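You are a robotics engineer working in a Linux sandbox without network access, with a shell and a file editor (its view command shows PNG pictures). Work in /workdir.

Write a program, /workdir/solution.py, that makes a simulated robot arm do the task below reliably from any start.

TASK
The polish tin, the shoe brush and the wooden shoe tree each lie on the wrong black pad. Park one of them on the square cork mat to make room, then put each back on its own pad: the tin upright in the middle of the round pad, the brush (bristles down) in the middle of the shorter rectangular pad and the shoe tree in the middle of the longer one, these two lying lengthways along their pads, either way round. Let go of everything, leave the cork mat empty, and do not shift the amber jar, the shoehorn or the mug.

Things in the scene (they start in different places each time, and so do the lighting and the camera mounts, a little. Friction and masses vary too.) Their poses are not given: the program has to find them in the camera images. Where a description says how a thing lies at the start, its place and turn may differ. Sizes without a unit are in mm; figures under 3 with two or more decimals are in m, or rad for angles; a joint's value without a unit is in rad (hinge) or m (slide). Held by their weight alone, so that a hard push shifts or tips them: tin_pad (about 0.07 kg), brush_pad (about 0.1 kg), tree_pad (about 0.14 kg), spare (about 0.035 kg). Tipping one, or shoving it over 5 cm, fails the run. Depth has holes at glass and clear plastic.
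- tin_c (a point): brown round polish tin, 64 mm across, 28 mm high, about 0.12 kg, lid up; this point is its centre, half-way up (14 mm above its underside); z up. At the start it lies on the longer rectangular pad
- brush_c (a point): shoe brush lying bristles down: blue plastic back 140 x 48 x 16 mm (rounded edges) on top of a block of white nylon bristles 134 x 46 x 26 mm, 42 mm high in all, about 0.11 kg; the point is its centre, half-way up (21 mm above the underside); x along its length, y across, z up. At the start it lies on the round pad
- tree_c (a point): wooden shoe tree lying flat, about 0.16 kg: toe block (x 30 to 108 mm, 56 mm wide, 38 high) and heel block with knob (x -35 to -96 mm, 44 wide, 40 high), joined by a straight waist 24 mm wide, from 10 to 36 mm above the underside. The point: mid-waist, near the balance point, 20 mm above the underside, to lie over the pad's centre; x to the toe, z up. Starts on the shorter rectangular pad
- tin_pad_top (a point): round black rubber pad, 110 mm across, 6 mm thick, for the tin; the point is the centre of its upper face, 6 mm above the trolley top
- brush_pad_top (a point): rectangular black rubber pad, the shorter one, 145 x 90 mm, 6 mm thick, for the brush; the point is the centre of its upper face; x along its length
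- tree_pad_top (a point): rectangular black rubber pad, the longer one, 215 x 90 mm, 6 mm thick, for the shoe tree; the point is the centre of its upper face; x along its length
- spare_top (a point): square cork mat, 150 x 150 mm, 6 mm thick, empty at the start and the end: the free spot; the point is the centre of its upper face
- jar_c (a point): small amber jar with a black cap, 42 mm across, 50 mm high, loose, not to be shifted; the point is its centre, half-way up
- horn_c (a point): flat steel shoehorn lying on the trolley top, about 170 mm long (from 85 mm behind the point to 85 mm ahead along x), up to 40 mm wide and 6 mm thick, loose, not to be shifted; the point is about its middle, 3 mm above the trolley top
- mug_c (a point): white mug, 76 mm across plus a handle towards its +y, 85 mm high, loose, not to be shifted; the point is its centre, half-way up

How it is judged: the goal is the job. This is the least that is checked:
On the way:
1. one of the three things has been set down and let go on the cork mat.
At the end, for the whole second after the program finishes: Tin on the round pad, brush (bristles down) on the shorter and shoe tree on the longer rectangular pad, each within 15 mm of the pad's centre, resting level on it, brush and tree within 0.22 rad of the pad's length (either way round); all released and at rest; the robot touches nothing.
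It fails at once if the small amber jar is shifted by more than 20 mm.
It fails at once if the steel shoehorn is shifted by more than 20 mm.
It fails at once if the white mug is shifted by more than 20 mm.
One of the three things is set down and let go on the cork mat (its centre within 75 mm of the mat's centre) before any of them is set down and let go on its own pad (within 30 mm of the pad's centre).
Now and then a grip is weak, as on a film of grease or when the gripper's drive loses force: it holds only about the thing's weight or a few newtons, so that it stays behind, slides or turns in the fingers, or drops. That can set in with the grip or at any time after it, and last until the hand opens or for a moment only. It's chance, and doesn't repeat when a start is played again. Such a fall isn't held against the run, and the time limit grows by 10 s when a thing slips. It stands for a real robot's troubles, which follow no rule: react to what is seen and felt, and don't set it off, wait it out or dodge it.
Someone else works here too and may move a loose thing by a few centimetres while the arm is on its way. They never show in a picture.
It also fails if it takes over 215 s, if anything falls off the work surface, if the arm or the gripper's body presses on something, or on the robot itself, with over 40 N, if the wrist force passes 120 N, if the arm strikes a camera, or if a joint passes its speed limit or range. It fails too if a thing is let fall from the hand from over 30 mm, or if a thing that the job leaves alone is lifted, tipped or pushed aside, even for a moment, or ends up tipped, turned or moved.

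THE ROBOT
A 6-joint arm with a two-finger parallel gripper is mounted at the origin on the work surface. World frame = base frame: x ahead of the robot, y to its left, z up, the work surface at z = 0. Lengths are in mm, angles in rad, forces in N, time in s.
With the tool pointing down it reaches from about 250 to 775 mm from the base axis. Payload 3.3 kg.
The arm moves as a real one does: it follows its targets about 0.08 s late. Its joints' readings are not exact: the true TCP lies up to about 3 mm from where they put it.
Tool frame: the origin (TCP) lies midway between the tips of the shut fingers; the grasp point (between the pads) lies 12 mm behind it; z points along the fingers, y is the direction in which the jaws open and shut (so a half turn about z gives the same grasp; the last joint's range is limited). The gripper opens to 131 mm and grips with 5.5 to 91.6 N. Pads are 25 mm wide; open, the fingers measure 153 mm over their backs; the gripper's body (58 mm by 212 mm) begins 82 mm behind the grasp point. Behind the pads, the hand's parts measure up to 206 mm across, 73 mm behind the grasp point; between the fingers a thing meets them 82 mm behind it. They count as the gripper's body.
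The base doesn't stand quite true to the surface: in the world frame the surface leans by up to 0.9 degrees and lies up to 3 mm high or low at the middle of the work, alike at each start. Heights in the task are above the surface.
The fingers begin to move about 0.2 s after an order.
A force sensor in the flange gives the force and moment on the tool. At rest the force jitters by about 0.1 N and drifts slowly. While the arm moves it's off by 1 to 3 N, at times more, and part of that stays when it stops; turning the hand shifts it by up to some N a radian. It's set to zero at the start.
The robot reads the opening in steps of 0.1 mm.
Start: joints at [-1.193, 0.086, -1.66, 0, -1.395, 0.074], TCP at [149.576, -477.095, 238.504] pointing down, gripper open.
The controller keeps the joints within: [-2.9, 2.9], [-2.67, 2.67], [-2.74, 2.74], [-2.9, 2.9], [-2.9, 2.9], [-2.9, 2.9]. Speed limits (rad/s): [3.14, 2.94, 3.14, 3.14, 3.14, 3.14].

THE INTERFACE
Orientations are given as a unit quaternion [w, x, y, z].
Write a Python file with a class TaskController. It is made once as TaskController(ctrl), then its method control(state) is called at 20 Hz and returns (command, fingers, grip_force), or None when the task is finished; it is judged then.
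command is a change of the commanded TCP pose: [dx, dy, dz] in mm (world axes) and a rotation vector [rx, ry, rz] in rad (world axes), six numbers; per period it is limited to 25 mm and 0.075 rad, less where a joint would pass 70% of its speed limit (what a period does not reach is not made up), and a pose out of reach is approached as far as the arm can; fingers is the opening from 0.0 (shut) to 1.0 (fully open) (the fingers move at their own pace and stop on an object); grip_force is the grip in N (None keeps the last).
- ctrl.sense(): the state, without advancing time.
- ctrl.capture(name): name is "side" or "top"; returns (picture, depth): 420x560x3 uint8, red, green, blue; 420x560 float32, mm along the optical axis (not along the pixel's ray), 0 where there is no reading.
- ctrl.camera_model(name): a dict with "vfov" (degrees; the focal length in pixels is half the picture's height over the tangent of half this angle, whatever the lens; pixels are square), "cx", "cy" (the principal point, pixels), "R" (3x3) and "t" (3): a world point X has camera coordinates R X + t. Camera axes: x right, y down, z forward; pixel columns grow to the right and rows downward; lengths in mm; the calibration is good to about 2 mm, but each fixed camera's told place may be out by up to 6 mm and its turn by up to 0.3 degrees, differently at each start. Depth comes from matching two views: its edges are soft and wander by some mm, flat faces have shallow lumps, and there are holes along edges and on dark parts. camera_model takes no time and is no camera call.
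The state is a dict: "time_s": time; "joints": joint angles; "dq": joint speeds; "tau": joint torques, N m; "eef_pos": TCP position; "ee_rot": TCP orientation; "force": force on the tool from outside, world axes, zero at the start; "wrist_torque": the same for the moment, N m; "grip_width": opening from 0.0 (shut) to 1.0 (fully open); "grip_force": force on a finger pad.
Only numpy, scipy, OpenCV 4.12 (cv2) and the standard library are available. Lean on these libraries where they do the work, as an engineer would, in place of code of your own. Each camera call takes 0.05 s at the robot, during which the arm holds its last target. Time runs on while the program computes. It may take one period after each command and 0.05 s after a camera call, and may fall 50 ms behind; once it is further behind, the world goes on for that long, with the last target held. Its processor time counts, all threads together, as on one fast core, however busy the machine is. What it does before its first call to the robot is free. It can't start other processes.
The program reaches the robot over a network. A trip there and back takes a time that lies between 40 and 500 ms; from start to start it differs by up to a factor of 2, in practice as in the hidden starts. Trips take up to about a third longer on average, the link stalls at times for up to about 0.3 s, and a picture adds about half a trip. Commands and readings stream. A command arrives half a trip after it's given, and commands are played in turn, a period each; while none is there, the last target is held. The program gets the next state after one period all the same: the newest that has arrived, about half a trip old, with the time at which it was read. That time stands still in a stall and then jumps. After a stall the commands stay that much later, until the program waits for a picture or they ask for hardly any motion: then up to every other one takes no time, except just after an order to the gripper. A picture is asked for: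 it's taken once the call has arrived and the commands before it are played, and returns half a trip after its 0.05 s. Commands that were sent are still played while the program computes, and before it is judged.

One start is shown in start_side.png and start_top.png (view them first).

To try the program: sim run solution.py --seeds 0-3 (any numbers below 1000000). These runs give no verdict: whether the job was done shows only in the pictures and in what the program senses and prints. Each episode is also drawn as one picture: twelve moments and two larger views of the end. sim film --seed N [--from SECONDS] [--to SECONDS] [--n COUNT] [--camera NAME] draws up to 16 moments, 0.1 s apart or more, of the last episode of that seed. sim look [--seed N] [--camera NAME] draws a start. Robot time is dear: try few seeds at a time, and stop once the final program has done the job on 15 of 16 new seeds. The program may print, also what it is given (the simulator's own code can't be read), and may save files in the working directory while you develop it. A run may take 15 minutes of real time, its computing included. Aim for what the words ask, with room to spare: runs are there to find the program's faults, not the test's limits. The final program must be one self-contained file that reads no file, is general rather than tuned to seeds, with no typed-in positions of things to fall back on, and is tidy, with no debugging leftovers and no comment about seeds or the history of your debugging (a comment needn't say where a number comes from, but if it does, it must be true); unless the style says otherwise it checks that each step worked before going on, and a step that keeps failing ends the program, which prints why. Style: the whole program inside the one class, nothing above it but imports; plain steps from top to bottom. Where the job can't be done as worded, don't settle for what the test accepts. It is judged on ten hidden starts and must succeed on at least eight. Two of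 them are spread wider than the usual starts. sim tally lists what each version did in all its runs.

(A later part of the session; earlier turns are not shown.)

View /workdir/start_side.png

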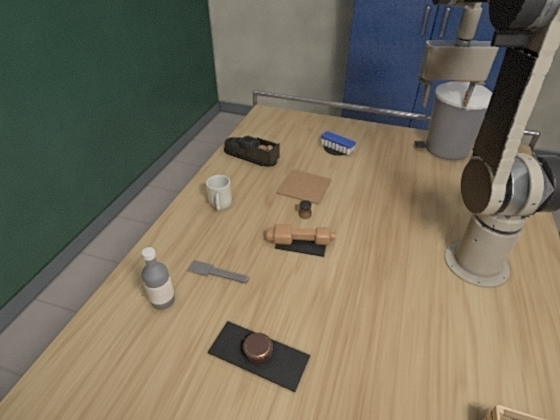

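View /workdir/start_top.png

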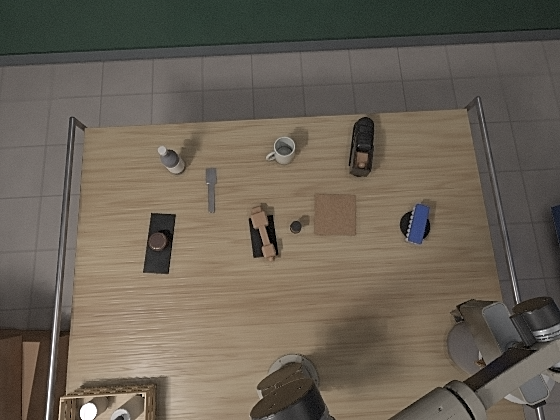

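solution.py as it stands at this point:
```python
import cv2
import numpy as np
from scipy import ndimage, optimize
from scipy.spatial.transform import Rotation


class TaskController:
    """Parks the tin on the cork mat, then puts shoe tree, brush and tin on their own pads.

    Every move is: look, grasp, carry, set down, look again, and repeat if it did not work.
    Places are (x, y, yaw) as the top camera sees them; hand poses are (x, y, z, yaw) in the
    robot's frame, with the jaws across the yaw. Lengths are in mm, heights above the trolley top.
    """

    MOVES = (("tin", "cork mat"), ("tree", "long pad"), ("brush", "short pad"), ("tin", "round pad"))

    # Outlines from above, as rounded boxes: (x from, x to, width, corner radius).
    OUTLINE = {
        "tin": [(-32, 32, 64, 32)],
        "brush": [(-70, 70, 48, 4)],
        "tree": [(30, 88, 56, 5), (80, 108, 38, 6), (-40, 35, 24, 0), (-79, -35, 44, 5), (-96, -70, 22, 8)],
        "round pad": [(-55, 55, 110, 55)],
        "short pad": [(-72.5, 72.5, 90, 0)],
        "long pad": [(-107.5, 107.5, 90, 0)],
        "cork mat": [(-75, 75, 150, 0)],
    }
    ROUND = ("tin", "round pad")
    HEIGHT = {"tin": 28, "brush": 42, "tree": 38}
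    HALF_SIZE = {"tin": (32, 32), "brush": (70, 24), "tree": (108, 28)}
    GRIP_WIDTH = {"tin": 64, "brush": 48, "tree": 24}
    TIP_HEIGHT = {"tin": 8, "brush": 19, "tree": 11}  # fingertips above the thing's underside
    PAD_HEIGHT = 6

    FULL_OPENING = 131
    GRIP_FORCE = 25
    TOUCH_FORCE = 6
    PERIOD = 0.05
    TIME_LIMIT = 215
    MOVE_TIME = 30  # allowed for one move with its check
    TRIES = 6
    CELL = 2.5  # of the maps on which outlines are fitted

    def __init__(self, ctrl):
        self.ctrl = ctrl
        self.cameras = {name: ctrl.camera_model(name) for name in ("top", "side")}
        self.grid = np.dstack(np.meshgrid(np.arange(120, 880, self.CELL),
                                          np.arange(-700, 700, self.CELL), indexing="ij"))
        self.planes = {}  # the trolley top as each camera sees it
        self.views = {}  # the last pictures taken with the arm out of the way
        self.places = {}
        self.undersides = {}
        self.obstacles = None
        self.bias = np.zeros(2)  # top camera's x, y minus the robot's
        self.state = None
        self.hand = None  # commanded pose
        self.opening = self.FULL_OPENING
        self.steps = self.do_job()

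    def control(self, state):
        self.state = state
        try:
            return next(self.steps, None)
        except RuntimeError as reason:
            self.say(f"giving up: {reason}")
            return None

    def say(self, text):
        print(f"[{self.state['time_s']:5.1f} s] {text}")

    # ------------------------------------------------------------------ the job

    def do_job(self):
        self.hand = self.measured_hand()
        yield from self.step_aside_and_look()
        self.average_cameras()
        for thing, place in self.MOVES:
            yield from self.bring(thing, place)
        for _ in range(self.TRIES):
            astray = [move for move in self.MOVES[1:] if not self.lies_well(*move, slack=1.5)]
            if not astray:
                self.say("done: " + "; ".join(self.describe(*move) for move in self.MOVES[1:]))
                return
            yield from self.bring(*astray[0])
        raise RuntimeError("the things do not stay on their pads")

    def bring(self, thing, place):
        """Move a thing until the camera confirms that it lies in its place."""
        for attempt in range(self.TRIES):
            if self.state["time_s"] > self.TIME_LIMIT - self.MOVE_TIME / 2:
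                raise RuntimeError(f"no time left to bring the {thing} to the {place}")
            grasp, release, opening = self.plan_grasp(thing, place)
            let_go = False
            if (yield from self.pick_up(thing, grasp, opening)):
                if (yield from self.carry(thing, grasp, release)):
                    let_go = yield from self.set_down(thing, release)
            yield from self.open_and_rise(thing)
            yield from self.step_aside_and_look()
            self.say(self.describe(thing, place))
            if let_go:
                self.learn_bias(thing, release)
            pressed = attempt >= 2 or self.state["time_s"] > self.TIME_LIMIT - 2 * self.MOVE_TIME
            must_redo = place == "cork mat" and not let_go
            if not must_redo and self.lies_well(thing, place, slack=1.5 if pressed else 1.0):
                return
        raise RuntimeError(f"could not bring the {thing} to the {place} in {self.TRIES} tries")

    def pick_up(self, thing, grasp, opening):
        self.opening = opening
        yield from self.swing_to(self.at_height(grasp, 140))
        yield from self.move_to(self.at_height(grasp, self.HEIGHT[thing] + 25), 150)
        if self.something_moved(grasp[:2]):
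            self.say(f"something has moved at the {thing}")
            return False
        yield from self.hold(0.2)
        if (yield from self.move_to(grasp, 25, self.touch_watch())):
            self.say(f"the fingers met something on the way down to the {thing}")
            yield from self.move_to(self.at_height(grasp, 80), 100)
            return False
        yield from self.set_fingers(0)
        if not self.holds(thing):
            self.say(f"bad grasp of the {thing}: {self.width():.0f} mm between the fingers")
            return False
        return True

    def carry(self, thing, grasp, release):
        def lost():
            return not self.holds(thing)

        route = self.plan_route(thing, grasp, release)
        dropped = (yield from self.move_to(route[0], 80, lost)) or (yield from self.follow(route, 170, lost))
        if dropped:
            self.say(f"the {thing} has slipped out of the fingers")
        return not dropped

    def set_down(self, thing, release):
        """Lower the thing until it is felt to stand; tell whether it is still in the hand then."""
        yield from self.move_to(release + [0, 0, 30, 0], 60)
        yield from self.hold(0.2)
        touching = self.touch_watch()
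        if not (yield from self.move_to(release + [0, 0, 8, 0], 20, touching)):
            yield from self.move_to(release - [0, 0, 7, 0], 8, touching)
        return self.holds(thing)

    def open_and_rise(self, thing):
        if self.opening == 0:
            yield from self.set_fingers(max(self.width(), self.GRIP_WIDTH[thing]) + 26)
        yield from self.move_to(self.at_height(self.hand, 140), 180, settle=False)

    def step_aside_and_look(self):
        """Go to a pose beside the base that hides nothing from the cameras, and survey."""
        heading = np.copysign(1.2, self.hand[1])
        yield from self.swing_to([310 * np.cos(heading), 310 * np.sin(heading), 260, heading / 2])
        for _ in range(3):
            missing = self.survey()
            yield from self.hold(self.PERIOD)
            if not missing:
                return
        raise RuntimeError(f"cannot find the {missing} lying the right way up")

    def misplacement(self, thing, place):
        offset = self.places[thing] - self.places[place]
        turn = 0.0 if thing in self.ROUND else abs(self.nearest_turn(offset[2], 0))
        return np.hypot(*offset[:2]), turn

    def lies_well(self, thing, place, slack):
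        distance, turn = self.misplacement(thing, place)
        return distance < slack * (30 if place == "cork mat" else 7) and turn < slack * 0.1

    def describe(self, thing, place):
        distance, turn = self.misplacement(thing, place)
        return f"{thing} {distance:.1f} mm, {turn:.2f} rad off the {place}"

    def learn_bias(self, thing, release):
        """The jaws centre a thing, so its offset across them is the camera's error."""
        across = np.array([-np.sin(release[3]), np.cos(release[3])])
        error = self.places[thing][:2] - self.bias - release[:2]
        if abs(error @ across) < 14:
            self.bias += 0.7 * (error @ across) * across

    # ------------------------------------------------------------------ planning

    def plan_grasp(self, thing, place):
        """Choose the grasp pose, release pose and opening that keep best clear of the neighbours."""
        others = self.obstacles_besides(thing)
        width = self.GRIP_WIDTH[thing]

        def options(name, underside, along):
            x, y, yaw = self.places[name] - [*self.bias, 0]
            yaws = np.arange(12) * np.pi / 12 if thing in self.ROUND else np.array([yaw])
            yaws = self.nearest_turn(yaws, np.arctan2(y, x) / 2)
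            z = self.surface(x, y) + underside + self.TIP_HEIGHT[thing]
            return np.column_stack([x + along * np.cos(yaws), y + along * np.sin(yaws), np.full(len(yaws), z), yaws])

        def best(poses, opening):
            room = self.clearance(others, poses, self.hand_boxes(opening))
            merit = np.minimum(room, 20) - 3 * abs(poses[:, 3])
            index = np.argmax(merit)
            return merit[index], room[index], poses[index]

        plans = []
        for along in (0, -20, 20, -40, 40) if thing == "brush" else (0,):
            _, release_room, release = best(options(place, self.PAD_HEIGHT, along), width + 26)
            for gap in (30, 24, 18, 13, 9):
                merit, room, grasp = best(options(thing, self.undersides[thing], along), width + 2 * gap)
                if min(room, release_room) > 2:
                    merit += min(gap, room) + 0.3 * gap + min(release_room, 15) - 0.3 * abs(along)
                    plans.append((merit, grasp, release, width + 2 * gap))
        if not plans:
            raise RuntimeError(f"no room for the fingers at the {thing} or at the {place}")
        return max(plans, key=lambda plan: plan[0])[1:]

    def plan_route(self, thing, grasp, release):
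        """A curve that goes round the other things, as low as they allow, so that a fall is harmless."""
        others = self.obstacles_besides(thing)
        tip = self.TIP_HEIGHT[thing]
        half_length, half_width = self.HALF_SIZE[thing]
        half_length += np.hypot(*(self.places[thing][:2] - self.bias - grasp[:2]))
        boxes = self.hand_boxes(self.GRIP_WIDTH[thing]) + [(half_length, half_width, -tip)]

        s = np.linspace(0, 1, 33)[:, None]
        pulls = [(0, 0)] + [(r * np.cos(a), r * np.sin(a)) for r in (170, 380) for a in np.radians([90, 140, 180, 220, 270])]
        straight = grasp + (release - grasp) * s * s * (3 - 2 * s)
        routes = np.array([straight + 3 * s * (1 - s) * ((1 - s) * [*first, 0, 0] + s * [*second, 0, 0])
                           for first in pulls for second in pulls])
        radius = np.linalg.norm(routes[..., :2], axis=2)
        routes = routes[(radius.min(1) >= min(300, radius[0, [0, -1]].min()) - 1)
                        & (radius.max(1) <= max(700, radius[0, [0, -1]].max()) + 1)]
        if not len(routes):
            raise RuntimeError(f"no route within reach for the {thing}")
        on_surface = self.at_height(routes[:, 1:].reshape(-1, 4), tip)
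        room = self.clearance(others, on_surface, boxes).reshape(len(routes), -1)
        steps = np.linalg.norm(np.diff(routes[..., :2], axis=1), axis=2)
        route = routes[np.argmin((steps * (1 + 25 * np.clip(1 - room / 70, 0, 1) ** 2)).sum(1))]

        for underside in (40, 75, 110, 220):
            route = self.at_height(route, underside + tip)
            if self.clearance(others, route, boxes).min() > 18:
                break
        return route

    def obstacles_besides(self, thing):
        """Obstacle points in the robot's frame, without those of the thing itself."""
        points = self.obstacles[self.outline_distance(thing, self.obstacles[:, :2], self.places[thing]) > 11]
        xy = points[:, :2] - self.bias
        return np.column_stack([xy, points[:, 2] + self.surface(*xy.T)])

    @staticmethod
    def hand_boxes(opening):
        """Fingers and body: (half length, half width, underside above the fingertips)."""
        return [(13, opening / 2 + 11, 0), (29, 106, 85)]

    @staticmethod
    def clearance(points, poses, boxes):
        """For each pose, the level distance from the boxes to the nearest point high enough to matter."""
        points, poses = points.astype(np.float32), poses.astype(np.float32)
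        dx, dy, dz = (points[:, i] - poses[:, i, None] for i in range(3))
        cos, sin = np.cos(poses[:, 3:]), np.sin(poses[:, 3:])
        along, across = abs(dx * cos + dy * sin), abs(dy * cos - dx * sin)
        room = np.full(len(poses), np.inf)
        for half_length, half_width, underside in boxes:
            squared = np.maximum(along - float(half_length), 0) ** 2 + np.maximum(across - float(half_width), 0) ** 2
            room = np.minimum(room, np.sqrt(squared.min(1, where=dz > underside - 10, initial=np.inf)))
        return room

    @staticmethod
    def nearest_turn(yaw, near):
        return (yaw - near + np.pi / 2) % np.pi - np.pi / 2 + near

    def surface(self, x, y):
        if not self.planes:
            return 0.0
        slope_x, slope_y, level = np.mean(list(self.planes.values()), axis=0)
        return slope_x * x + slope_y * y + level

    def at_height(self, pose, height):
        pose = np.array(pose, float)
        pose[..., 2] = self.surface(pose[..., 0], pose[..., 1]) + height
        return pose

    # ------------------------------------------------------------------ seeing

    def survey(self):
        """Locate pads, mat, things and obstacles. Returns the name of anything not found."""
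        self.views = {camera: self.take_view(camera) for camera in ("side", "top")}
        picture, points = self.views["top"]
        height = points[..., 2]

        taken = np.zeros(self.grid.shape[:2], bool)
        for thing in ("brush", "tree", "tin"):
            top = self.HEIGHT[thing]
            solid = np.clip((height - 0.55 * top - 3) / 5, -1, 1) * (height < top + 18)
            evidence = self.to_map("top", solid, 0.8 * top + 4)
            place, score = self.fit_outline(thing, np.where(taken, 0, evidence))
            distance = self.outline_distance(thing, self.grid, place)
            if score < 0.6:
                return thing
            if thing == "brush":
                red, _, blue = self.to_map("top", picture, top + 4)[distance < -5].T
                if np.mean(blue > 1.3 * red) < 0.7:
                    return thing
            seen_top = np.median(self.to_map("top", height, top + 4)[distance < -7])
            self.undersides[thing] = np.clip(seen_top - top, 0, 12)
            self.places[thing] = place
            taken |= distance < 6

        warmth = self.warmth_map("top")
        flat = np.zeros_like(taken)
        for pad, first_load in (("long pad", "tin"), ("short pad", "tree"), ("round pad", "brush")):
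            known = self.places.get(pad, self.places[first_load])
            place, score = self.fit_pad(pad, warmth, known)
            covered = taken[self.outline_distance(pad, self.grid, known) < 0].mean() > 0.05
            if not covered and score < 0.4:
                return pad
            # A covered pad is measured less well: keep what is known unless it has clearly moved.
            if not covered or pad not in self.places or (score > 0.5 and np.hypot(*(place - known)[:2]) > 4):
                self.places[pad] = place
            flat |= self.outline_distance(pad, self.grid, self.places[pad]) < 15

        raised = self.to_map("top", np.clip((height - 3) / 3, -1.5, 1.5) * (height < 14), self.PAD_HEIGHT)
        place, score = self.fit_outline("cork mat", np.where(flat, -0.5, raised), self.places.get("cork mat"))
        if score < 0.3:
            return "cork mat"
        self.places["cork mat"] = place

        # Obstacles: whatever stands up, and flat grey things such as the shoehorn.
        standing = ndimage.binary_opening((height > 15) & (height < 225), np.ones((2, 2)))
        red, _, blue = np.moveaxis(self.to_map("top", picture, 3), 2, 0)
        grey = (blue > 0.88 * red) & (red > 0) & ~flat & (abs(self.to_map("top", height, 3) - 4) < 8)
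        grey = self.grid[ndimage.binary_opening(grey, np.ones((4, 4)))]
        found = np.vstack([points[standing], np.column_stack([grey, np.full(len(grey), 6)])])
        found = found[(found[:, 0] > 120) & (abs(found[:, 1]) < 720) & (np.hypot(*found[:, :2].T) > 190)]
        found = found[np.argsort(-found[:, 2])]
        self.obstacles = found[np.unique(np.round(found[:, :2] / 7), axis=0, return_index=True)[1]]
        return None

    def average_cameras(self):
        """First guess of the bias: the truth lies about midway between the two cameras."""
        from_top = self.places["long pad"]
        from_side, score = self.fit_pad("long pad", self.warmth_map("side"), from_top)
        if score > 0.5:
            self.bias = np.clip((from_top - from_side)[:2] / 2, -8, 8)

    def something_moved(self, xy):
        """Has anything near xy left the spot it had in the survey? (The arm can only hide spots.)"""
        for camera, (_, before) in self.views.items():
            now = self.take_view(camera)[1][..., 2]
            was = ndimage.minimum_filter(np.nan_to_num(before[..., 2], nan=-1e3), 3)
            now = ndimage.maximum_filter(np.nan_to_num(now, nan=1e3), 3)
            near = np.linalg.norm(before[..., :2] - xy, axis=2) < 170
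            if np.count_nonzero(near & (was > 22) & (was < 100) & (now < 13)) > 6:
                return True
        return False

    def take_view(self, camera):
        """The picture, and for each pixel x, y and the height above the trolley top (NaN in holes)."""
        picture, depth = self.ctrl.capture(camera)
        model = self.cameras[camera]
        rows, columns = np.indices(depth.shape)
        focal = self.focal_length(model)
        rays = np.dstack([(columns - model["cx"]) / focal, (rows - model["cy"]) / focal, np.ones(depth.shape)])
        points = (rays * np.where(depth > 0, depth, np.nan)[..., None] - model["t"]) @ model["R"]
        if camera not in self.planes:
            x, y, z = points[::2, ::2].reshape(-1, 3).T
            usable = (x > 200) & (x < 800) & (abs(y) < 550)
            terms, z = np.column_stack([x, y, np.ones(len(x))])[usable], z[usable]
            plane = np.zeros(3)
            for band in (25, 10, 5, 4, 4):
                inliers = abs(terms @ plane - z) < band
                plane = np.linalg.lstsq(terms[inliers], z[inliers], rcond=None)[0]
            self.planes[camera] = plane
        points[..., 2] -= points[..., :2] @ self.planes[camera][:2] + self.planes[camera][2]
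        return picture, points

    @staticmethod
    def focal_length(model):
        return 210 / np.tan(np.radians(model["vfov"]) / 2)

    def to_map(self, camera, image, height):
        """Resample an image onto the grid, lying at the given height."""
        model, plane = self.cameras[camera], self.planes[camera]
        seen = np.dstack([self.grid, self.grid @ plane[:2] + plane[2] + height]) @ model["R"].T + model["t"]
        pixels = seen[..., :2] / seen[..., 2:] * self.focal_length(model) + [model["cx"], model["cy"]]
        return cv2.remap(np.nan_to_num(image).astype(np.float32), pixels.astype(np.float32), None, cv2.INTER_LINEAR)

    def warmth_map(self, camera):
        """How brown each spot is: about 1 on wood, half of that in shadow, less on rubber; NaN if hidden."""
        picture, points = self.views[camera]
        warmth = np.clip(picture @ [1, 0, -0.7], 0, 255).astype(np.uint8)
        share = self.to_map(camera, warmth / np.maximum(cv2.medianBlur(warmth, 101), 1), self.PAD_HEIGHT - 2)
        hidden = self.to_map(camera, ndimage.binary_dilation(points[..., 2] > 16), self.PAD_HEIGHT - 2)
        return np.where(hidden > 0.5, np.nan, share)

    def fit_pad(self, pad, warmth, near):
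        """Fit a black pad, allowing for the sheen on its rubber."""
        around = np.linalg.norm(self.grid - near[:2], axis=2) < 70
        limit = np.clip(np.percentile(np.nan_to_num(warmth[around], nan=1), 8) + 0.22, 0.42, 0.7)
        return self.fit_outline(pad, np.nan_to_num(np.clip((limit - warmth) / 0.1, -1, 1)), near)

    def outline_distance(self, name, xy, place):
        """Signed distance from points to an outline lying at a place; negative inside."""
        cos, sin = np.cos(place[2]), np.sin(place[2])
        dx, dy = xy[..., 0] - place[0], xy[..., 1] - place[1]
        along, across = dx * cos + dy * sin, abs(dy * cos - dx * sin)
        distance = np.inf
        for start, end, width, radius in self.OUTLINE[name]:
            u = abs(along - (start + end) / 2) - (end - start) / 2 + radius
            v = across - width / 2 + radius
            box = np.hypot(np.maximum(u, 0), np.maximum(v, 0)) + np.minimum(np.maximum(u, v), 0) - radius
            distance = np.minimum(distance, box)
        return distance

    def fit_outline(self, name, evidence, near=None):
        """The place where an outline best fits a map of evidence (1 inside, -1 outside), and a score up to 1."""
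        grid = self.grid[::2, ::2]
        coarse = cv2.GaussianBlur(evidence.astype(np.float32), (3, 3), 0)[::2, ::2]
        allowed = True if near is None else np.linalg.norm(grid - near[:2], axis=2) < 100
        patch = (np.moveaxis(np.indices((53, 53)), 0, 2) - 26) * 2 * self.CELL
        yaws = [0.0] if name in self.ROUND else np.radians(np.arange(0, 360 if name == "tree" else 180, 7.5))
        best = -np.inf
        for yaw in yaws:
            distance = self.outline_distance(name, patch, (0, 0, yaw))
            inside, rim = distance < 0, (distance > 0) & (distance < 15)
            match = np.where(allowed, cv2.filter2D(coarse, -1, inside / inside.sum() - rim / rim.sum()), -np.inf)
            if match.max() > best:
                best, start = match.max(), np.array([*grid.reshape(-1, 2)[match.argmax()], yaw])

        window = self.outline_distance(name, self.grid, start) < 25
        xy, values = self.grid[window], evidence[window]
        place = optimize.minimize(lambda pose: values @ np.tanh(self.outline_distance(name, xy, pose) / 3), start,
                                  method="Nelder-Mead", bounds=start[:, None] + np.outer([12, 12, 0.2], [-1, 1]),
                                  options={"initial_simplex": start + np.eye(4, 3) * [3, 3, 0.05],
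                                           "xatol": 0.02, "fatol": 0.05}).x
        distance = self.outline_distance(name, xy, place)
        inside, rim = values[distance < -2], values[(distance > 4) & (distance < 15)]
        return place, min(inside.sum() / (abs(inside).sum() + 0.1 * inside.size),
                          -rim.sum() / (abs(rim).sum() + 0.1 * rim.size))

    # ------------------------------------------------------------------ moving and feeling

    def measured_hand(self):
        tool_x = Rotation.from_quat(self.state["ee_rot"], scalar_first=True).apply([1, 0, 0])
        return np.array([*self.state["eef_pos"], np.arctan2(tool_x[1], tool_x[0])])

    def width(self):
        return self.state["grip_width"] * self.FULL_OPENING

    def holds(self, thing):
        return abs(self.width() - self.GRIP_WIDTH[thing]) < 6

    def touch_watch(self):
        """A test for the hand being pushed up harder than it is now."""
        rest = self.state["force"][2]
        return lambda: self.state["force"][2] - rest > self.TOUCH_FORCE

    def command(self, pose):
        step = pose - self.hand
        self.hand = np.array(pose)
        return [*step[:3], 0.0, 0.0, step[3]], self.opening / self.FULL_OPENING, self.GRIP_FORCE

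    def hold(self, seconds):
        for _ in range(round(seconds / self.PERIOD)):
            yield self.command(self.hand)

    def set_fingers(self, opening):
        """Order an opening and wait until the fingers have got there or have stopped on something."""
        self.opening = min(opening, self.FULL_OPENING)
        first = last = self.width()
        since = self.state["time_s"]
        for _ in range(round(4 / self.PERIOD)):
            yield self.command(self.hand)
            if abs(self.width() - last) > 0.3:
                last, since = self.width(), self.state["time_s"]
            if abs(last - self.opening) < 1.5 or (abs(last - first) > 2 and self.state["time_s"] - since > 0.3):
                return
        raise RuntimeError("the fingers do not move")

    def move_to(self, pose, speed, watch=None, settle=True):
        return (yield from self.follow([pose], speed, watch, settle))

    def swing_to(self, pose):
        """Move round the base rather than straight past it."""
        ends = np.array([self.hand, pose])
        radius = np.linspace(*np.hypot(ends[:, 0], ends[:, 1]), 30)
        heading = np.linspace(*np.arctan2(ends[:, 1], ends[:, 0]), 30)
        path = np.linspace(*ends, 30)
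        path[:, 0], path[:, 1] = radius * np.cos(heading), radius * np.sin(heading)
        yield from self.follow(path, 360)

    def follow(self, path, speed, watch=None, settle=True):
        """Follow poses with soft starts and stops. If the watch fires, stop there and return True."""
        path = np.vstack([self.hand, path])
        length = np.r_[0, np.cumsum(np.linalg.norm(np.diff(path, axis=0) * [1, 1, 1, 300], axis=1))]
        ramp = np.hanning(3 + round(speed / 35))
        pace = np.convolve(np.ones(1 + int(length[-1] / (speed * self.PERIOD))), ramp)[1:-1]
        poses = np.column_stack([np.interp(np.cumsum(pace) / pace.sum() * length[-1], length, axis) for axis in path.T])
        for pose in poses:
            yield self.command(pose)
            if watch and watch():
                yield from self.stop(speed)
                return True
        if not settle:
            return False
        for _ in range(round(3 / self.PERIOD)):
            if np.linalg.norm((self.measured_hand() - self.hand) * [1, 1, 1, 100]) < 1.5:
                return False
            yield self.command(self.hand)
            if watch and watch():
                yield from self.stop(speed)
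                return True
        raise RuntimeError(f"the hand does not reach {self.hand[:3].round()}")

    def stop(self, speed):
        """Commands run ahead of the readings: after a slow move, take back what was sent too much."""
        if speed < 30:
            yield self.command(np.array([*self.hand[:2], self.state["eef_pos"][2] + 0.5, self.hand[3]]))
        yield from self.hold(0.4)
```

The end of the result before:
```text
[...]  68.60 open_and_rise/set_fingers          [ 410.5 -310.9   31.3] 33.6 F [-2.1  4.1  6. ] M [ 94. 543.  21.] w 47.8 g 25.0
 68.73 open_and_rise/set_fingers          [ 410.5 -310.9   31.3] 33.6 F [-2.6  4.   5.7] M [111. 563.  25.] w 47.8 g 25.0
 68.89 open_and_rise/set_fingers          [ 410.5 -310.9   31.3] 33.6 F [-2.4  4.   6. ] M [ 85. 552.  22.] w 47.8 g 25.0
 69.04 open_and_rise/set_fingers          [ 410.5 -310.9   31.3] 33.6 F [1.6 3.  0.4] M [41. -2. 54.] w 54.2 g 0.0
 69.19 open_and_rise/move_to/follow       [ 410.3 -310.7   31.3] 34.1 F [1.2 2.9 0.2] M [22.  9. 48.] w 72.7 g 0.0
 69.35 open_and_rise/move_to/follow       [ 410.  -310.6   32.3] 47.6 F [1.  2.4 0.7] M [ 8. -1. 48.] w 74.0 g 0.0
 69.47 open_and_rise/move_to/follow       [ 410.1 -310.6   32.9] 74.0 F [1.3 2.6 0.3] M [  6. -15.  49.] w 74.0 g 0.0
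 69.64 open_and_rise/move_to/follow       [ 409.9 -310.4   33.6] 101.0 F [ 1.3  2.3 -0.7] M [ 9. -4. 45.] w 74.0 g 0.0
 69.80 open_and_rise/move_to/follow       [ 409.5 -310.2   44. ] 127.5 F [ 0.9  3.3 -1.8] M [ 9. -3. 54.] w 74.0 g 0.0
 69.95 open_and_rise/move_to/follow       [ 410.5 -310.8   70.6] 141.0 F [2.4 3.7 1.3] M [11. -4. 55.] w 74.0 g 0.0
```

```bash
cd /workdir; python3 - <<'E'
s=open('solution.py').read()
def R(a,b):
    global s
    assert s.count(a)==1,a
    s=s.replace(a,b)
a=s.index('    def pick_up'); b=s.index('    def step_aside_and_look')
s=s[:a]+'''    def pick_up(self, thing, grasp, opening):
        self.opening = opening
        yield from self.swing_to(self.at_height(grasp, self.TRAVEL_HEIGHT), settle=False)
        yield from self.move_to(grasp + [0, 0, self.HEIGHT[thing] - self.TIP_HEIGHT[thing] + 17, 0], 150)
        if self.something_moved(grasp[:2]):
            self.say(f"something has moved at the {thing}")
            return False
        yield from self.hold(0.2)
        if (yield from self.feel_down(grasp[2], 14)):
            blocked = self.hand[2] > grasp[2] + 6  # any lower, it is only the surface the thing lies on
            yield from self.move_to(self.hand + [0, 0, 5, 0], 60)
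            if blocked:
                self.say(f"the fingers met something on the way down to the {thing}")
                return False
        yield from self.set_fingers(0)
        if not self.holds(thing):
            self.say(f"bad grasp of the {thing}: {self.width():.0f} mm between the fingers")
            return False
        return True

    def carry(self, thing, grasp, release):
        def lost():
            return not self.holds(thing)

        route = self.plan_route(thing, grasp, release)
        for path, speed in ((route[:1], 80), (route, 170), ([release + [0, 0, 33, 0]], 80)):
            if (yield from self.follow(path, speed, lost)):
                self.say(f"the {thing} has slipped")
                yield from self.hold(0.7)
                if not self.empty():
                    yield from self.feel_down(self.at_height(self.hand, self.TIP_HEIGHT[thing])[2], 14, self.empty)
                return False
        return True

    def set_down(self, thing, release):
        """Lower the thing until it is felt to stand; tell whether it is still in the hand then."""
        yield from self.hold(0.2)
        yield from self.feel_down(release[2] - 9, 12, self.empty)
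        if not self.holds(thing):
            self.say(f"the {thing} has slipped on the way down")
        return self.holds(thing)

    def open_and_rise(self):
        if self.opening == 0 and not self.empty():
            yield from self.set_fingers(self.width() + self.RELEASE_GAP)
        yield from self.move_to(self.at_height(self.hand, self.TRAVEL_HEIGHT), 180, settle=False)

'''+s[b:]
R('self.open_and_rise(thing)','self.open_and_rise()')
R('width + 26)','width + self.RELEASE_GAP)')
R('''    GRIP_FORCE = 25
''','''    RELEASE_GAP = 26  # how much wider than a thing the fingers open to let go
    TRAVEL_HEIGHT = 140  # of the empty hand's fingertips
    GRIP_FORCE = 25
''')
R('''    def touch_watch(self):
        """A test for the hand being pushed up harder than it is now."""
        rest = self.state["force"][2]
        return lambda: self.state["force"][2] - rest > self.TOUCH_FORCE
''','''    def empty(self):
        return self.width() < 12
''')
R('def swing_to(self, pose):','def swing_to(self, pose, settle=True):')
R('yield from self.follow(path, 360)','''yield from self.follow(path, 360, settle=settle)

    def feel_down(self, lowest, speed, also_stop=None):
        """Go straight down until the hand is pushed back (returns True) or has reached the lowest z."""
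        rest = self.state["force"][2]

        def touching():
            return self.state["force"][2] - rest > self.TOUCH_FORCE or (also_stop and also_stop())

        if not (yield from self.move_to([*self.hand[:2], lowest, self.hand[3]], speed, touching)):
            for _ in range(4):
                yield self.command(self.hand)
            if not touching():
                return False
        # Commands run ahead of the readings: take back what was sent too much.
        yield self.command(np.array([*self.hand[:2], self.state["eef_pos"][2], self.hand[3]]))
        yield from self.hold(0.3)
        return True''')
R('''            for _ in range(4):
                yield self.command(self.hand)
''','''            yield from self.hold(0.2)
''')
s=s.replace('''                yield from self.stop(speed)
''','')
s=s[:s.index('\n    def stop(self')]
open('solution.py','w').write(s)
E
cat solution.py devtail.py > dev.py; time sim run dev.py --seeds 2-7
```

```text
seed 2: ran (107.28 s, 2.22 s of it while the program computed)
  peaks (forces smoothed over 0.04 s; joint_speed as a share of its limit): {'wrist_N': 47.25, 'joint_speed': 0.3}; upsets: ['spare was moved 19 mm at 17.8 s']
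  printed:
    key 62393
          survey None bias [0. 0.] {}
          down dz -1.8 w 62.3
          survey None bias [-1.2 -4.5] {'tin': [-47.2, 643.5, 0.0], 'cork mat': [17.2, -9.1, -0.0]}
    [ 29.8 s] tin 24.9 mm, 0.00 rad off the cork mat
          down dz -7.8 w 23.8
          survey None bias [-1.2  1.1] {'tree': [7.3, -222.5, 0.2]}
    [ 54.3 s] tree 1.1 mm, 0.04 rad off the long pad
          down dz 0.2 w 47.9
          survey None bias [-1.3  1.5] {'brush': [-239.1, -359.5, 0.1]}
    [ 81.1 s] brush 2.8 mm, 0.01 rad off the short pad
          down dz 0.7 w 62.4
          survey None bias [-0.8 -0.2] {'tin': [281.0, -75.2, 0.0]}
    [105.6 s] tin 3.3 mm, 0.00 rad off the round pad
    [105.6 s] done: tree 1.3 mm, 0.03 rad off the long pad; brush 2.8 mm, 0.03 rad off the short pad; tin 3.3 mm, 0.00 rad off the round pad
seed 3: ran (98.54 s, 2.54 s of it while the program computed)
  peaks (forces smoothed over 0.04 s; joint_speed as a share of its limit): {'wrist_N': 46.16, 'joint_speed': 0.28}; upsets: ['spare was moved 25 mm at 4.8 s']
  printed:
    key 17024
          survey None bias [0. 0.] {}
          down dz 2.4 w 62.4
          survey None bias [ 0.8 -4.3] {'tin': [-3.2, 248.0, 0.1], 'cork mat': [-13.2, 21.1, -0.0]}
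    [ 24.1 s] tin 21.9 mm, 0.00 rad off the cork mat
          down dz -2.6 w 23.9
          survey None bias [ 0.8 -1.5] {'tree': [-24.7, -515.5, -0.4]}
    [ 48.7 s] tree 2.2 mm, 0.01 rad off the long pad
          down dz 3.6 w 48.1
          survey None bias [ 0.8 -2.1] {'brush': [148.7, 823.6, 0.3]}
    [ 73.6 s] brush 2.3 mm, 0.00 rad off the short pad
          down dz -0.8 w 62.4
          survey None bias [ 0.7 -1.7] {'tin': [-112.7, -550.2, -0.0]}
    [ 97.0 s] tin 3.0 mm, 0.00 rad off the round pad
    [ 97.0 s] done: tree 2.1 mm, 0.00 rad off the long pad; brush 2.3 mm, 0.00 rad off the short pad; tin 3.0 mm, 0.00 rad off the round pad
seed 4: ran (53.76 s, 1.4 s of it while the program computed)
  peaks (forces smoothed over 0.04 s; joint_speed as a share of its limit): {'wrist_N': 48.55, 'joint_speed': 0.27}
  printed:
    key 25842
          survey None bias [0. 0.] {}
          down dz 3.8 w 62.4
          survey None bias [-3.4 -2. ] {'tin': [250.6, 451.4, -0.0]}
    [ 28.2 s] tin 2.7 mm, 0.00 rad off the cork mat
          down dz -1.4 w 23.9
          survey None bias [-3.4 -0.3] {'tree': [-152.2, -176.4, -5.9]}
    [ 52.1 s] tree 1.8 mm, 0.01 rad off the long pad
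    [ 52.1 s] giving up: no room for the fingers at the brush or at the short pad
seed 5: ran (28.01 s, 0.92 s of it while the program computed)
  peaks (forces smoothed over 0.04 s; joint_speed as a share of its limit): {'wrist_N': 46.92, 'joint_speed': 0.26}
  printed:
    key 65459
          survey None bias [0. 0.] {}
          down dz 0.3 w 62.4
          survey None bias [-0.5 -2.5] {'tin': [-132.7, 338.1, -0.0]}
    [ 26.4 s] tin 4.3 mm, 0.00 rad off the cork mat
    [ 26.4 s] giving up: no room for the fingers at the tree or at the long pad
seed 6: ran (106.38 s, 2.61 s of it while the program computed)
  peaks (forces smoothed over 0.04 s; joint_speed as a share of its limit): {'wrist_N': 53.87, 'joint_speed': 0.31}
  printed:
    key 12477
          survey None bias [0. 0.] {}
          down dz -0.8 w 62.4
          survey None bias [-1.6 -4.2] {'tin': [224.1, -377.6, -0.0]}
    [ 30.4 s] tin 4.1 mm, 0.00 rad off the cork mat
          down dz 1.1 w 23.9
          survey None bias [-1.6 -2.3] {'tree': [-200.5, 120.4, -6.2]}
    [ 54.2 s] tree 1.8 mm, 0.02 rad off the long pad
          down dz 3.7 w 47.8
          survey None bias [-1.5 -1.1] {'brush': [198.9, 521.8, 2.8]}
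    [ 80.7 s] brush 2.6 mm, 0.01 rad off the short pad
          down dz 0.3 w 62.4
          survey None bias [-1.4  0.6] {'tin': [-171.4, -264.4, 0.0]}
    [104.7 s] tin 4.1 mm, 0.00 rad off the round pad
    [104.7 s] done: tree 1.5 mm, 0.01 rad off the long pad; brush 3.8 mm, 0.02 rad off the short pad; tin 4.1 mm, 0.00 rad off the round pad
seed 7: ran (99.01 s, 2.41 s of it while the program computed)
  peaks (forces smoothed over 0.04 s; joint_speed as a share of its limit): {'wrist_N': 47.74, 'joint_speed': 0.3}
  printed:
    key 32195
          survey None bias [0. 0.] {}
          down dz 0.2 w 62.4
          survey None bias [-1.2 -4.6] {'tin': [-12.1, -238.7, 0.0]}
    [ 23.8 s] tin 4.8 mm, 0.00 rad off the cork mat
          down dz -0.7 w 23.9
          survey None bias [-1.2 -3.7] {'tree': [29.8, -315.5, 5.5]}
    [ 47.8 s] tree 3.7 mm, 0.00 rad off the long pad
          down dz -0.8 w 47.8
          survey None bias [-0.6 -1.3] {'brush': [-97.5, -139.8, -2.6]}
    [ 70.1 s] brush 3.5 mm, 0.03 rad off the short pad
          down dz -0.2 w 62.4
          survey None bias [-1.1  0.5] {'tin': [66.9, 708.8, -0.0]}
    [ 97.5 s] tin 5.3 mm, 0.00 rad off the round pad
    [ 97.5 s] done: tree 3.7 mm, 0.00 rad off the long pad; brush 3.7 mm, 0.01 rad off the short pad; tin 5.3 mm, 0.00 rad off the round pad
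seed 2 drawn, picture: /workdir/pics/film_22_2.png
seed 3 drawn, picture: /workdir/pics/film_22_3.png
seed 4 drawn, picture: /workdir/pics/film_22_4.png
seed 5 drawn, picture: /workdir/pics/film_22_5.png
seed 6 drawn, picture: /workdir/pics/film_22_6.png
seed 7 drawn, picture: /workdir/pics/film_22_7.png
6 run

real	3m4.185s
user	0m0.049s
sys	0m0.019s
```

```bash
cd /workdir; cat > rp.py <<'E'
import pickle,sys,numpy as np,cv2
from solution import TaskController as T
np.set_printoptions(precision=1,suppress=True,linewidth=200)
class C:
    def __init__(s,m): s.m=m
    def camera_model(s,n): return s.m[n]
def load(key):
    log,pics,cams=pickle.load(open(f'data/r{key}.pk','rb'))
    g=pickle.load(open(f'data/g{key}.pk','rb')); c=C(cams); c.capture=lambda n:g[n][0]
    t=T(c); t.state={'time_s':0}; t.survey(); t.average_cameras()
    return t,log,pics
def at(t,pics,i):
    d={p[1]:(p[2],p[3].astype(float)) for p in pics[i:i+2]}
    t.take_view=lambda c:d[c]
    return t.survey()
if __name__=='__main__':
  ims=[]
  for key,th,pl in ((25842,'brush','short pad'),(65459,'tree','long pad')):
    t,log,pics=load(key); print(at(t,pics,len(pics)-2))
    o=t.obstacles_besides(th)
    for n in (th,pl):
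        print(n,t.places[n],o[np.linalg.norm(o[:,:2]-t.places[n][:2],axis=1)<110][:12])
    im,P=t.views['top']; h=P[...,2]
    col=cv2.applyColorMap(np.clip(np.nan_to_num(h),0,255).astype('u1'),cv2.COLORMAP_TURBO);col[np.isnan(h)]=0
    ims.append(np.hstack([im[...,::-1],col]))
  cv2.imwrite('m.png',cv2.resize(np.vstack(ims),None,fx=1.5,fy=1.5))
E
python3 rp.py
```

View /workdir/m.png

```text
None
brush [406.6 421.8   2.8] [[370.7 473.3  15.2]
 [402.9 465.3  13. ]
 [421.2 457.   14.8]
 [450.9 448.3  12.4]
 [458.4 446.3  11.4]]
short pad [ 522.2 -137.4    2.9] [[ 579.9 -228.2   68.2]
 [ 580.4 -225.5   48. ]
 [ 582.9 -227.2   72.6]
 [ 586.9 -224.3   68.8]]
None
tree [ 507.3 -450.5    6. ] [[ 477.8 -464.    18.5]
 [ 485.  -466.    16.7]
 [ 488.8 -467.    16.1]]
long pad [ 572.5 -210.7    3. ] []
```

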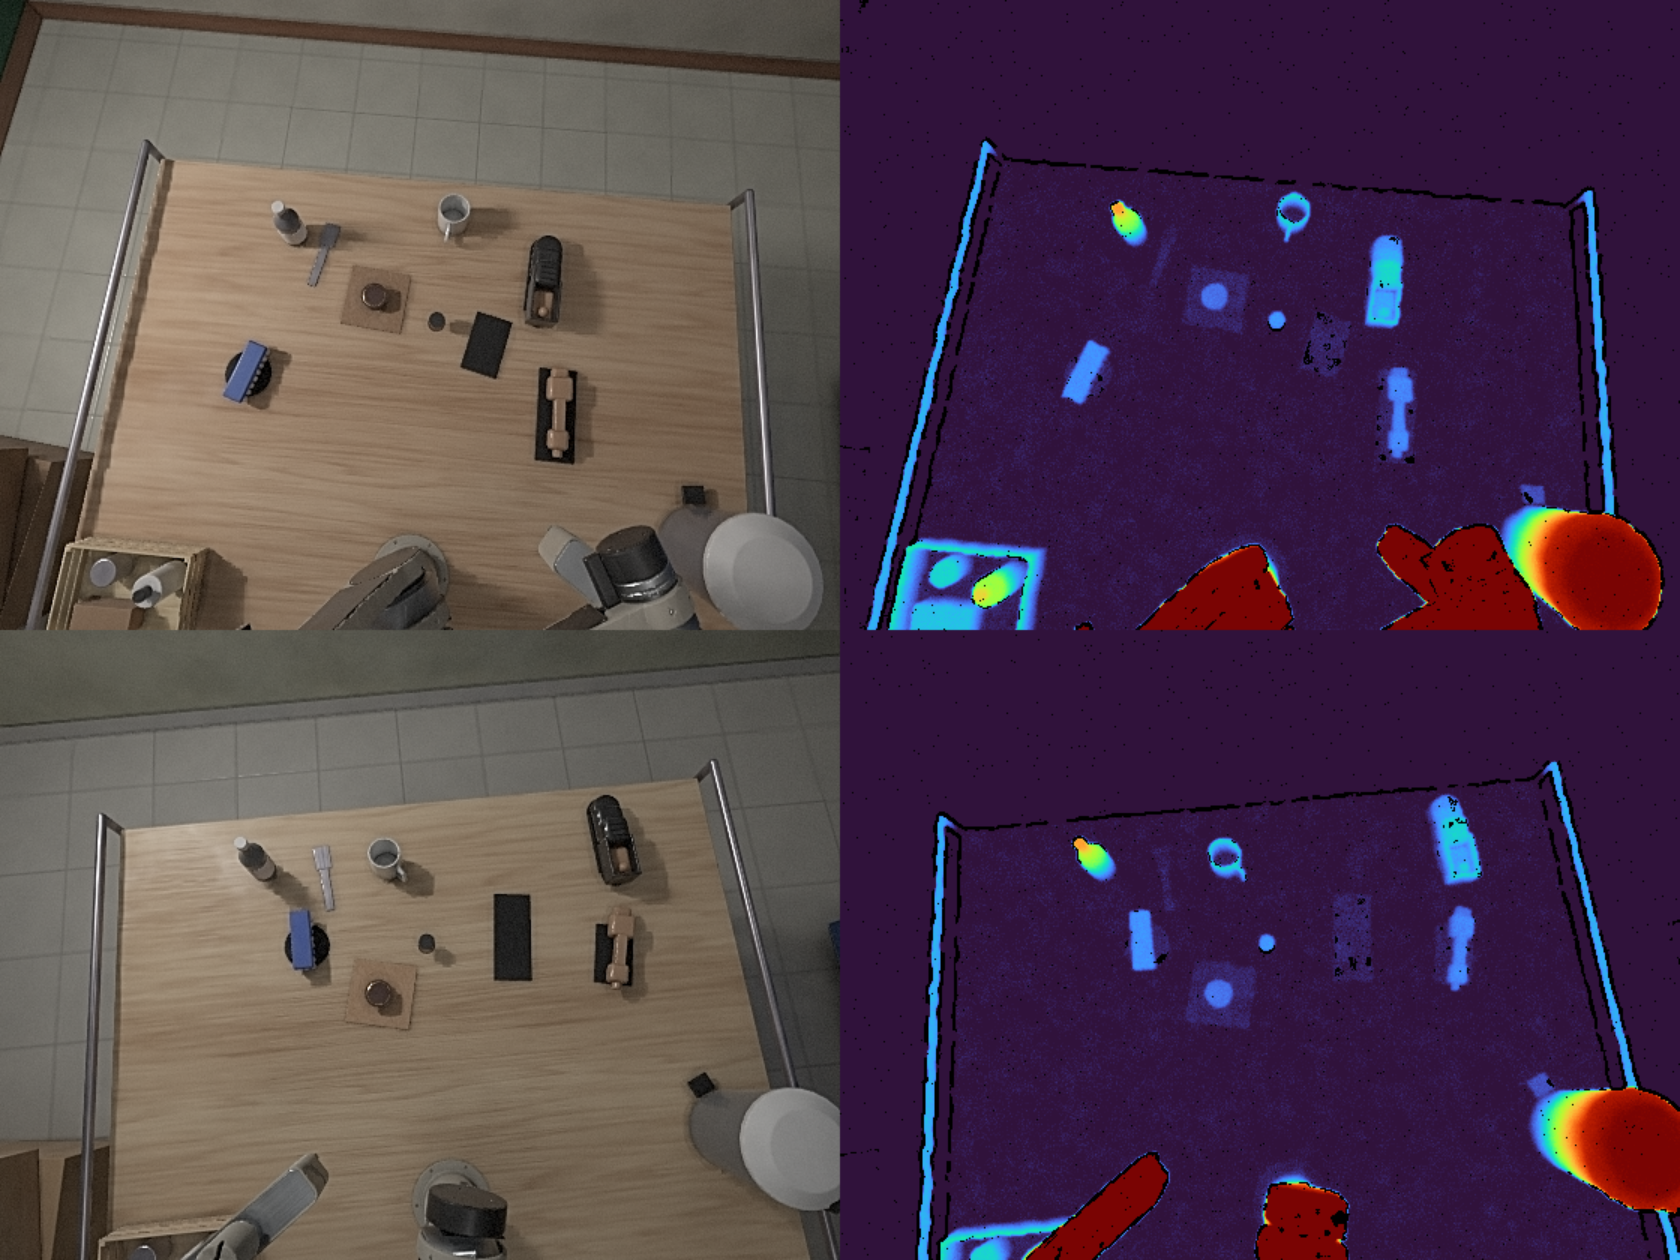

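```bash
cd /workdir; python3 - <<'E'
s=open('solution.py').read()
def R(a,b):
    global s
    assert s.count(a)==1,a
    s=s.replace(a,b)
R('''        # Obstacles: whatever stands up, and flat grey things such as the shoehorn.
        standing = ndimage.binary_opening((height > 15) & (height < 225), np.ones((2, 2)))
''','''        # Obstacles: whatever stands up (less its soft depth edge), and flat grey things like the shoehorn.
        standing = ndimage.binary_opening((height > 17) & (height < 225), np.ones((2, 2)))
        standing &= height > 0.7 * ndimage.maximum_filter(np.nan_to_num(height), 5)
''')
R('self.places[thing]) > 11]','self.places[thing]) > 13]')
R('''        for underside in (40, 75, 110, 220):
            route = self.at_height(route, underside + tip)
            if self.clearance(others, route, boxes).min() > 18:
                break
        return route
''','''        heights = np.full(len(route), 220.0)
        for underside, margin in ((105, 18), (70, 18), (40, 40)):
            heights[self.clearance(others, self.at_height(route, underside + tip), boxes) > margin] = underside
        return self.at_height(route, ndimage.uniform_filter1d(ndimage.maximum_filter1d(heights, 7), 5) + tip)
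''')
R('''        if not plans:
            raise RuntimeError(f"no room for the fingers at the {thing} or at the {place}")
        return max(plans, key=lambda plan: plan[0])[1:]
''','''        return max(plans, key=lambda plan: plan[0])[1:] if plans else None
''')
R('''            grasp, release, opening = self.plan_grasp(thing, place)
''','''            plan = self.plan_grasp(thing, place)
            if plan is None:
                self.say(f"no room for the fingers at the {thing} or at the {place}")
                yield from self.step_aside_and_look()
                continue
            grasp, release, opening = plan
''')
R('''        return distance < slack * (30 if place == "cork mat" else 7) and turn < slack * 0.1
''','''        if place == "cork mat":
            return distance < 42
        return distance < slack * 7 and turn < slack * 0.1
''')
open('solution.py','w').write(s)
E
cat > rp2.py <<'E'
from rp import *
import glob
for fn in sorted(glob.glob('data/r*.pk')):
    key=int(fn[6:-3]); t,log,pics=load(key)
    for k,i in enumerate(range(0,len(pics),4)):
        if k>3: break
        r=at(t,pics,i); th,pl=t.MOVES[k]; p=t.plan_grasp(th,pl); o=t.obstacles_besides(th)
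        rt=t.plan_route(th,p[0],p[1])
        print(key,r,th,p[2],'near',t.outline_distance(th,o[:,:2]+t.bias,t.places[th]).min().round(),'z',rt[::3,2].round().astype(int))
E
python3 rp2.py
```

```text
12477 None tin 124 near 149.0 z [50 51 51 52 52 53 53 53 53 53 52]
12477 None tree 84 near 86.0 z [53 53 53 53 53 53 53 53 53 53 53]
12477 None brush 108 near 190.0 z [65 65 65 65 64 76 93 93 86 68 61]
12477 None tin 124 near 114.0 z [51 51 52 52 52 53 53 53 54 54 54]
17024 None tin 124 near 77.0 z [54 55 55 55 55 55 54 54 54 53 53]
17024 None tree 84 near 106.0 z [53 53 54 55 56 57 58 58 59 59 58]
17024 None brush 108 near 122.0 z [69 69 68 67 66 65 64 62 61 61 61]
17024 None tin 124 near 81.0 z [52 53 54 55 56 56 57 57 57 58 58]
17895 None tin 124 near 177.0 z [48 48 48 48 48 48 47 47 47 46 46]
17895 None tree 84 near 74.0 z [48 49 49 50 51 51 52 52 52 52 51]
17895 None brush 108 near 76.0 z [59 72 90 91 85 66 60 59 58 58 57]
17895 None tin 124 near 200.0 z [46 46 47 47 48 49 49 50 50 50 49]
25842 None tin 124 near 174.0 z [47 47 47 47 47 46 46 46 45 45 44]
25842 None tree 84 near 38.0 z [78 72 54 49 49 49 49 50 50 50 50]
25842 None brush 108 near 194.0 z [56 56 56 56 57 57 57 57 57 56 56]
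32195 None tin 124 near 57.0 z [49 49 49 49 49 50 50 50 50 50 50]
32195 None tree 84 near 53.0 z [50 51 52 52 53 53 53 53 52 52 52]
32195 None brush 108 near 104.0 z [57 57 57 57 58 58 58 58 58 58 58]
32195 None tin 124 near 151.0 z [50 62 80 74 55 49 48 48 47 47 46]
41806 None tin 124 near 83.0 z [48 48 48 48 48 48 48 48 48 48 47]
41806 None tree 84 near 144.0 z [53 52 52 52 52 52 51 51 51 51 51]
41806 None brush 108 near 86.0 z [57 58 58 59 59 60 61 61 61 61 61]
41806 None tin 124 near 133.0 z [47 47 47 47 47 47 47 47 47 47 46]
62393 None tin 124 near 167.0 z [52 52 53 53 65 82 82 82 69 51 51]
62393 None tree 84 near 59.0 z [54 54 55 55 55 55 55 55 55 55 55]
62393 None brush 108 near 74.0 z [60 61 61 62 62 62 63 63 63 63 63]
62393 None tin 124 near 298.0 z [51 51 50 50 50 50 50 50 49 49 49]
65459 None tin 124 near 172.0 z [47 47 48 48 48 48 48 48 47 47 47]
65459 None tree 84 near 61.0 z [51 51 51 51 51 50 50 50 50 50 50]
```

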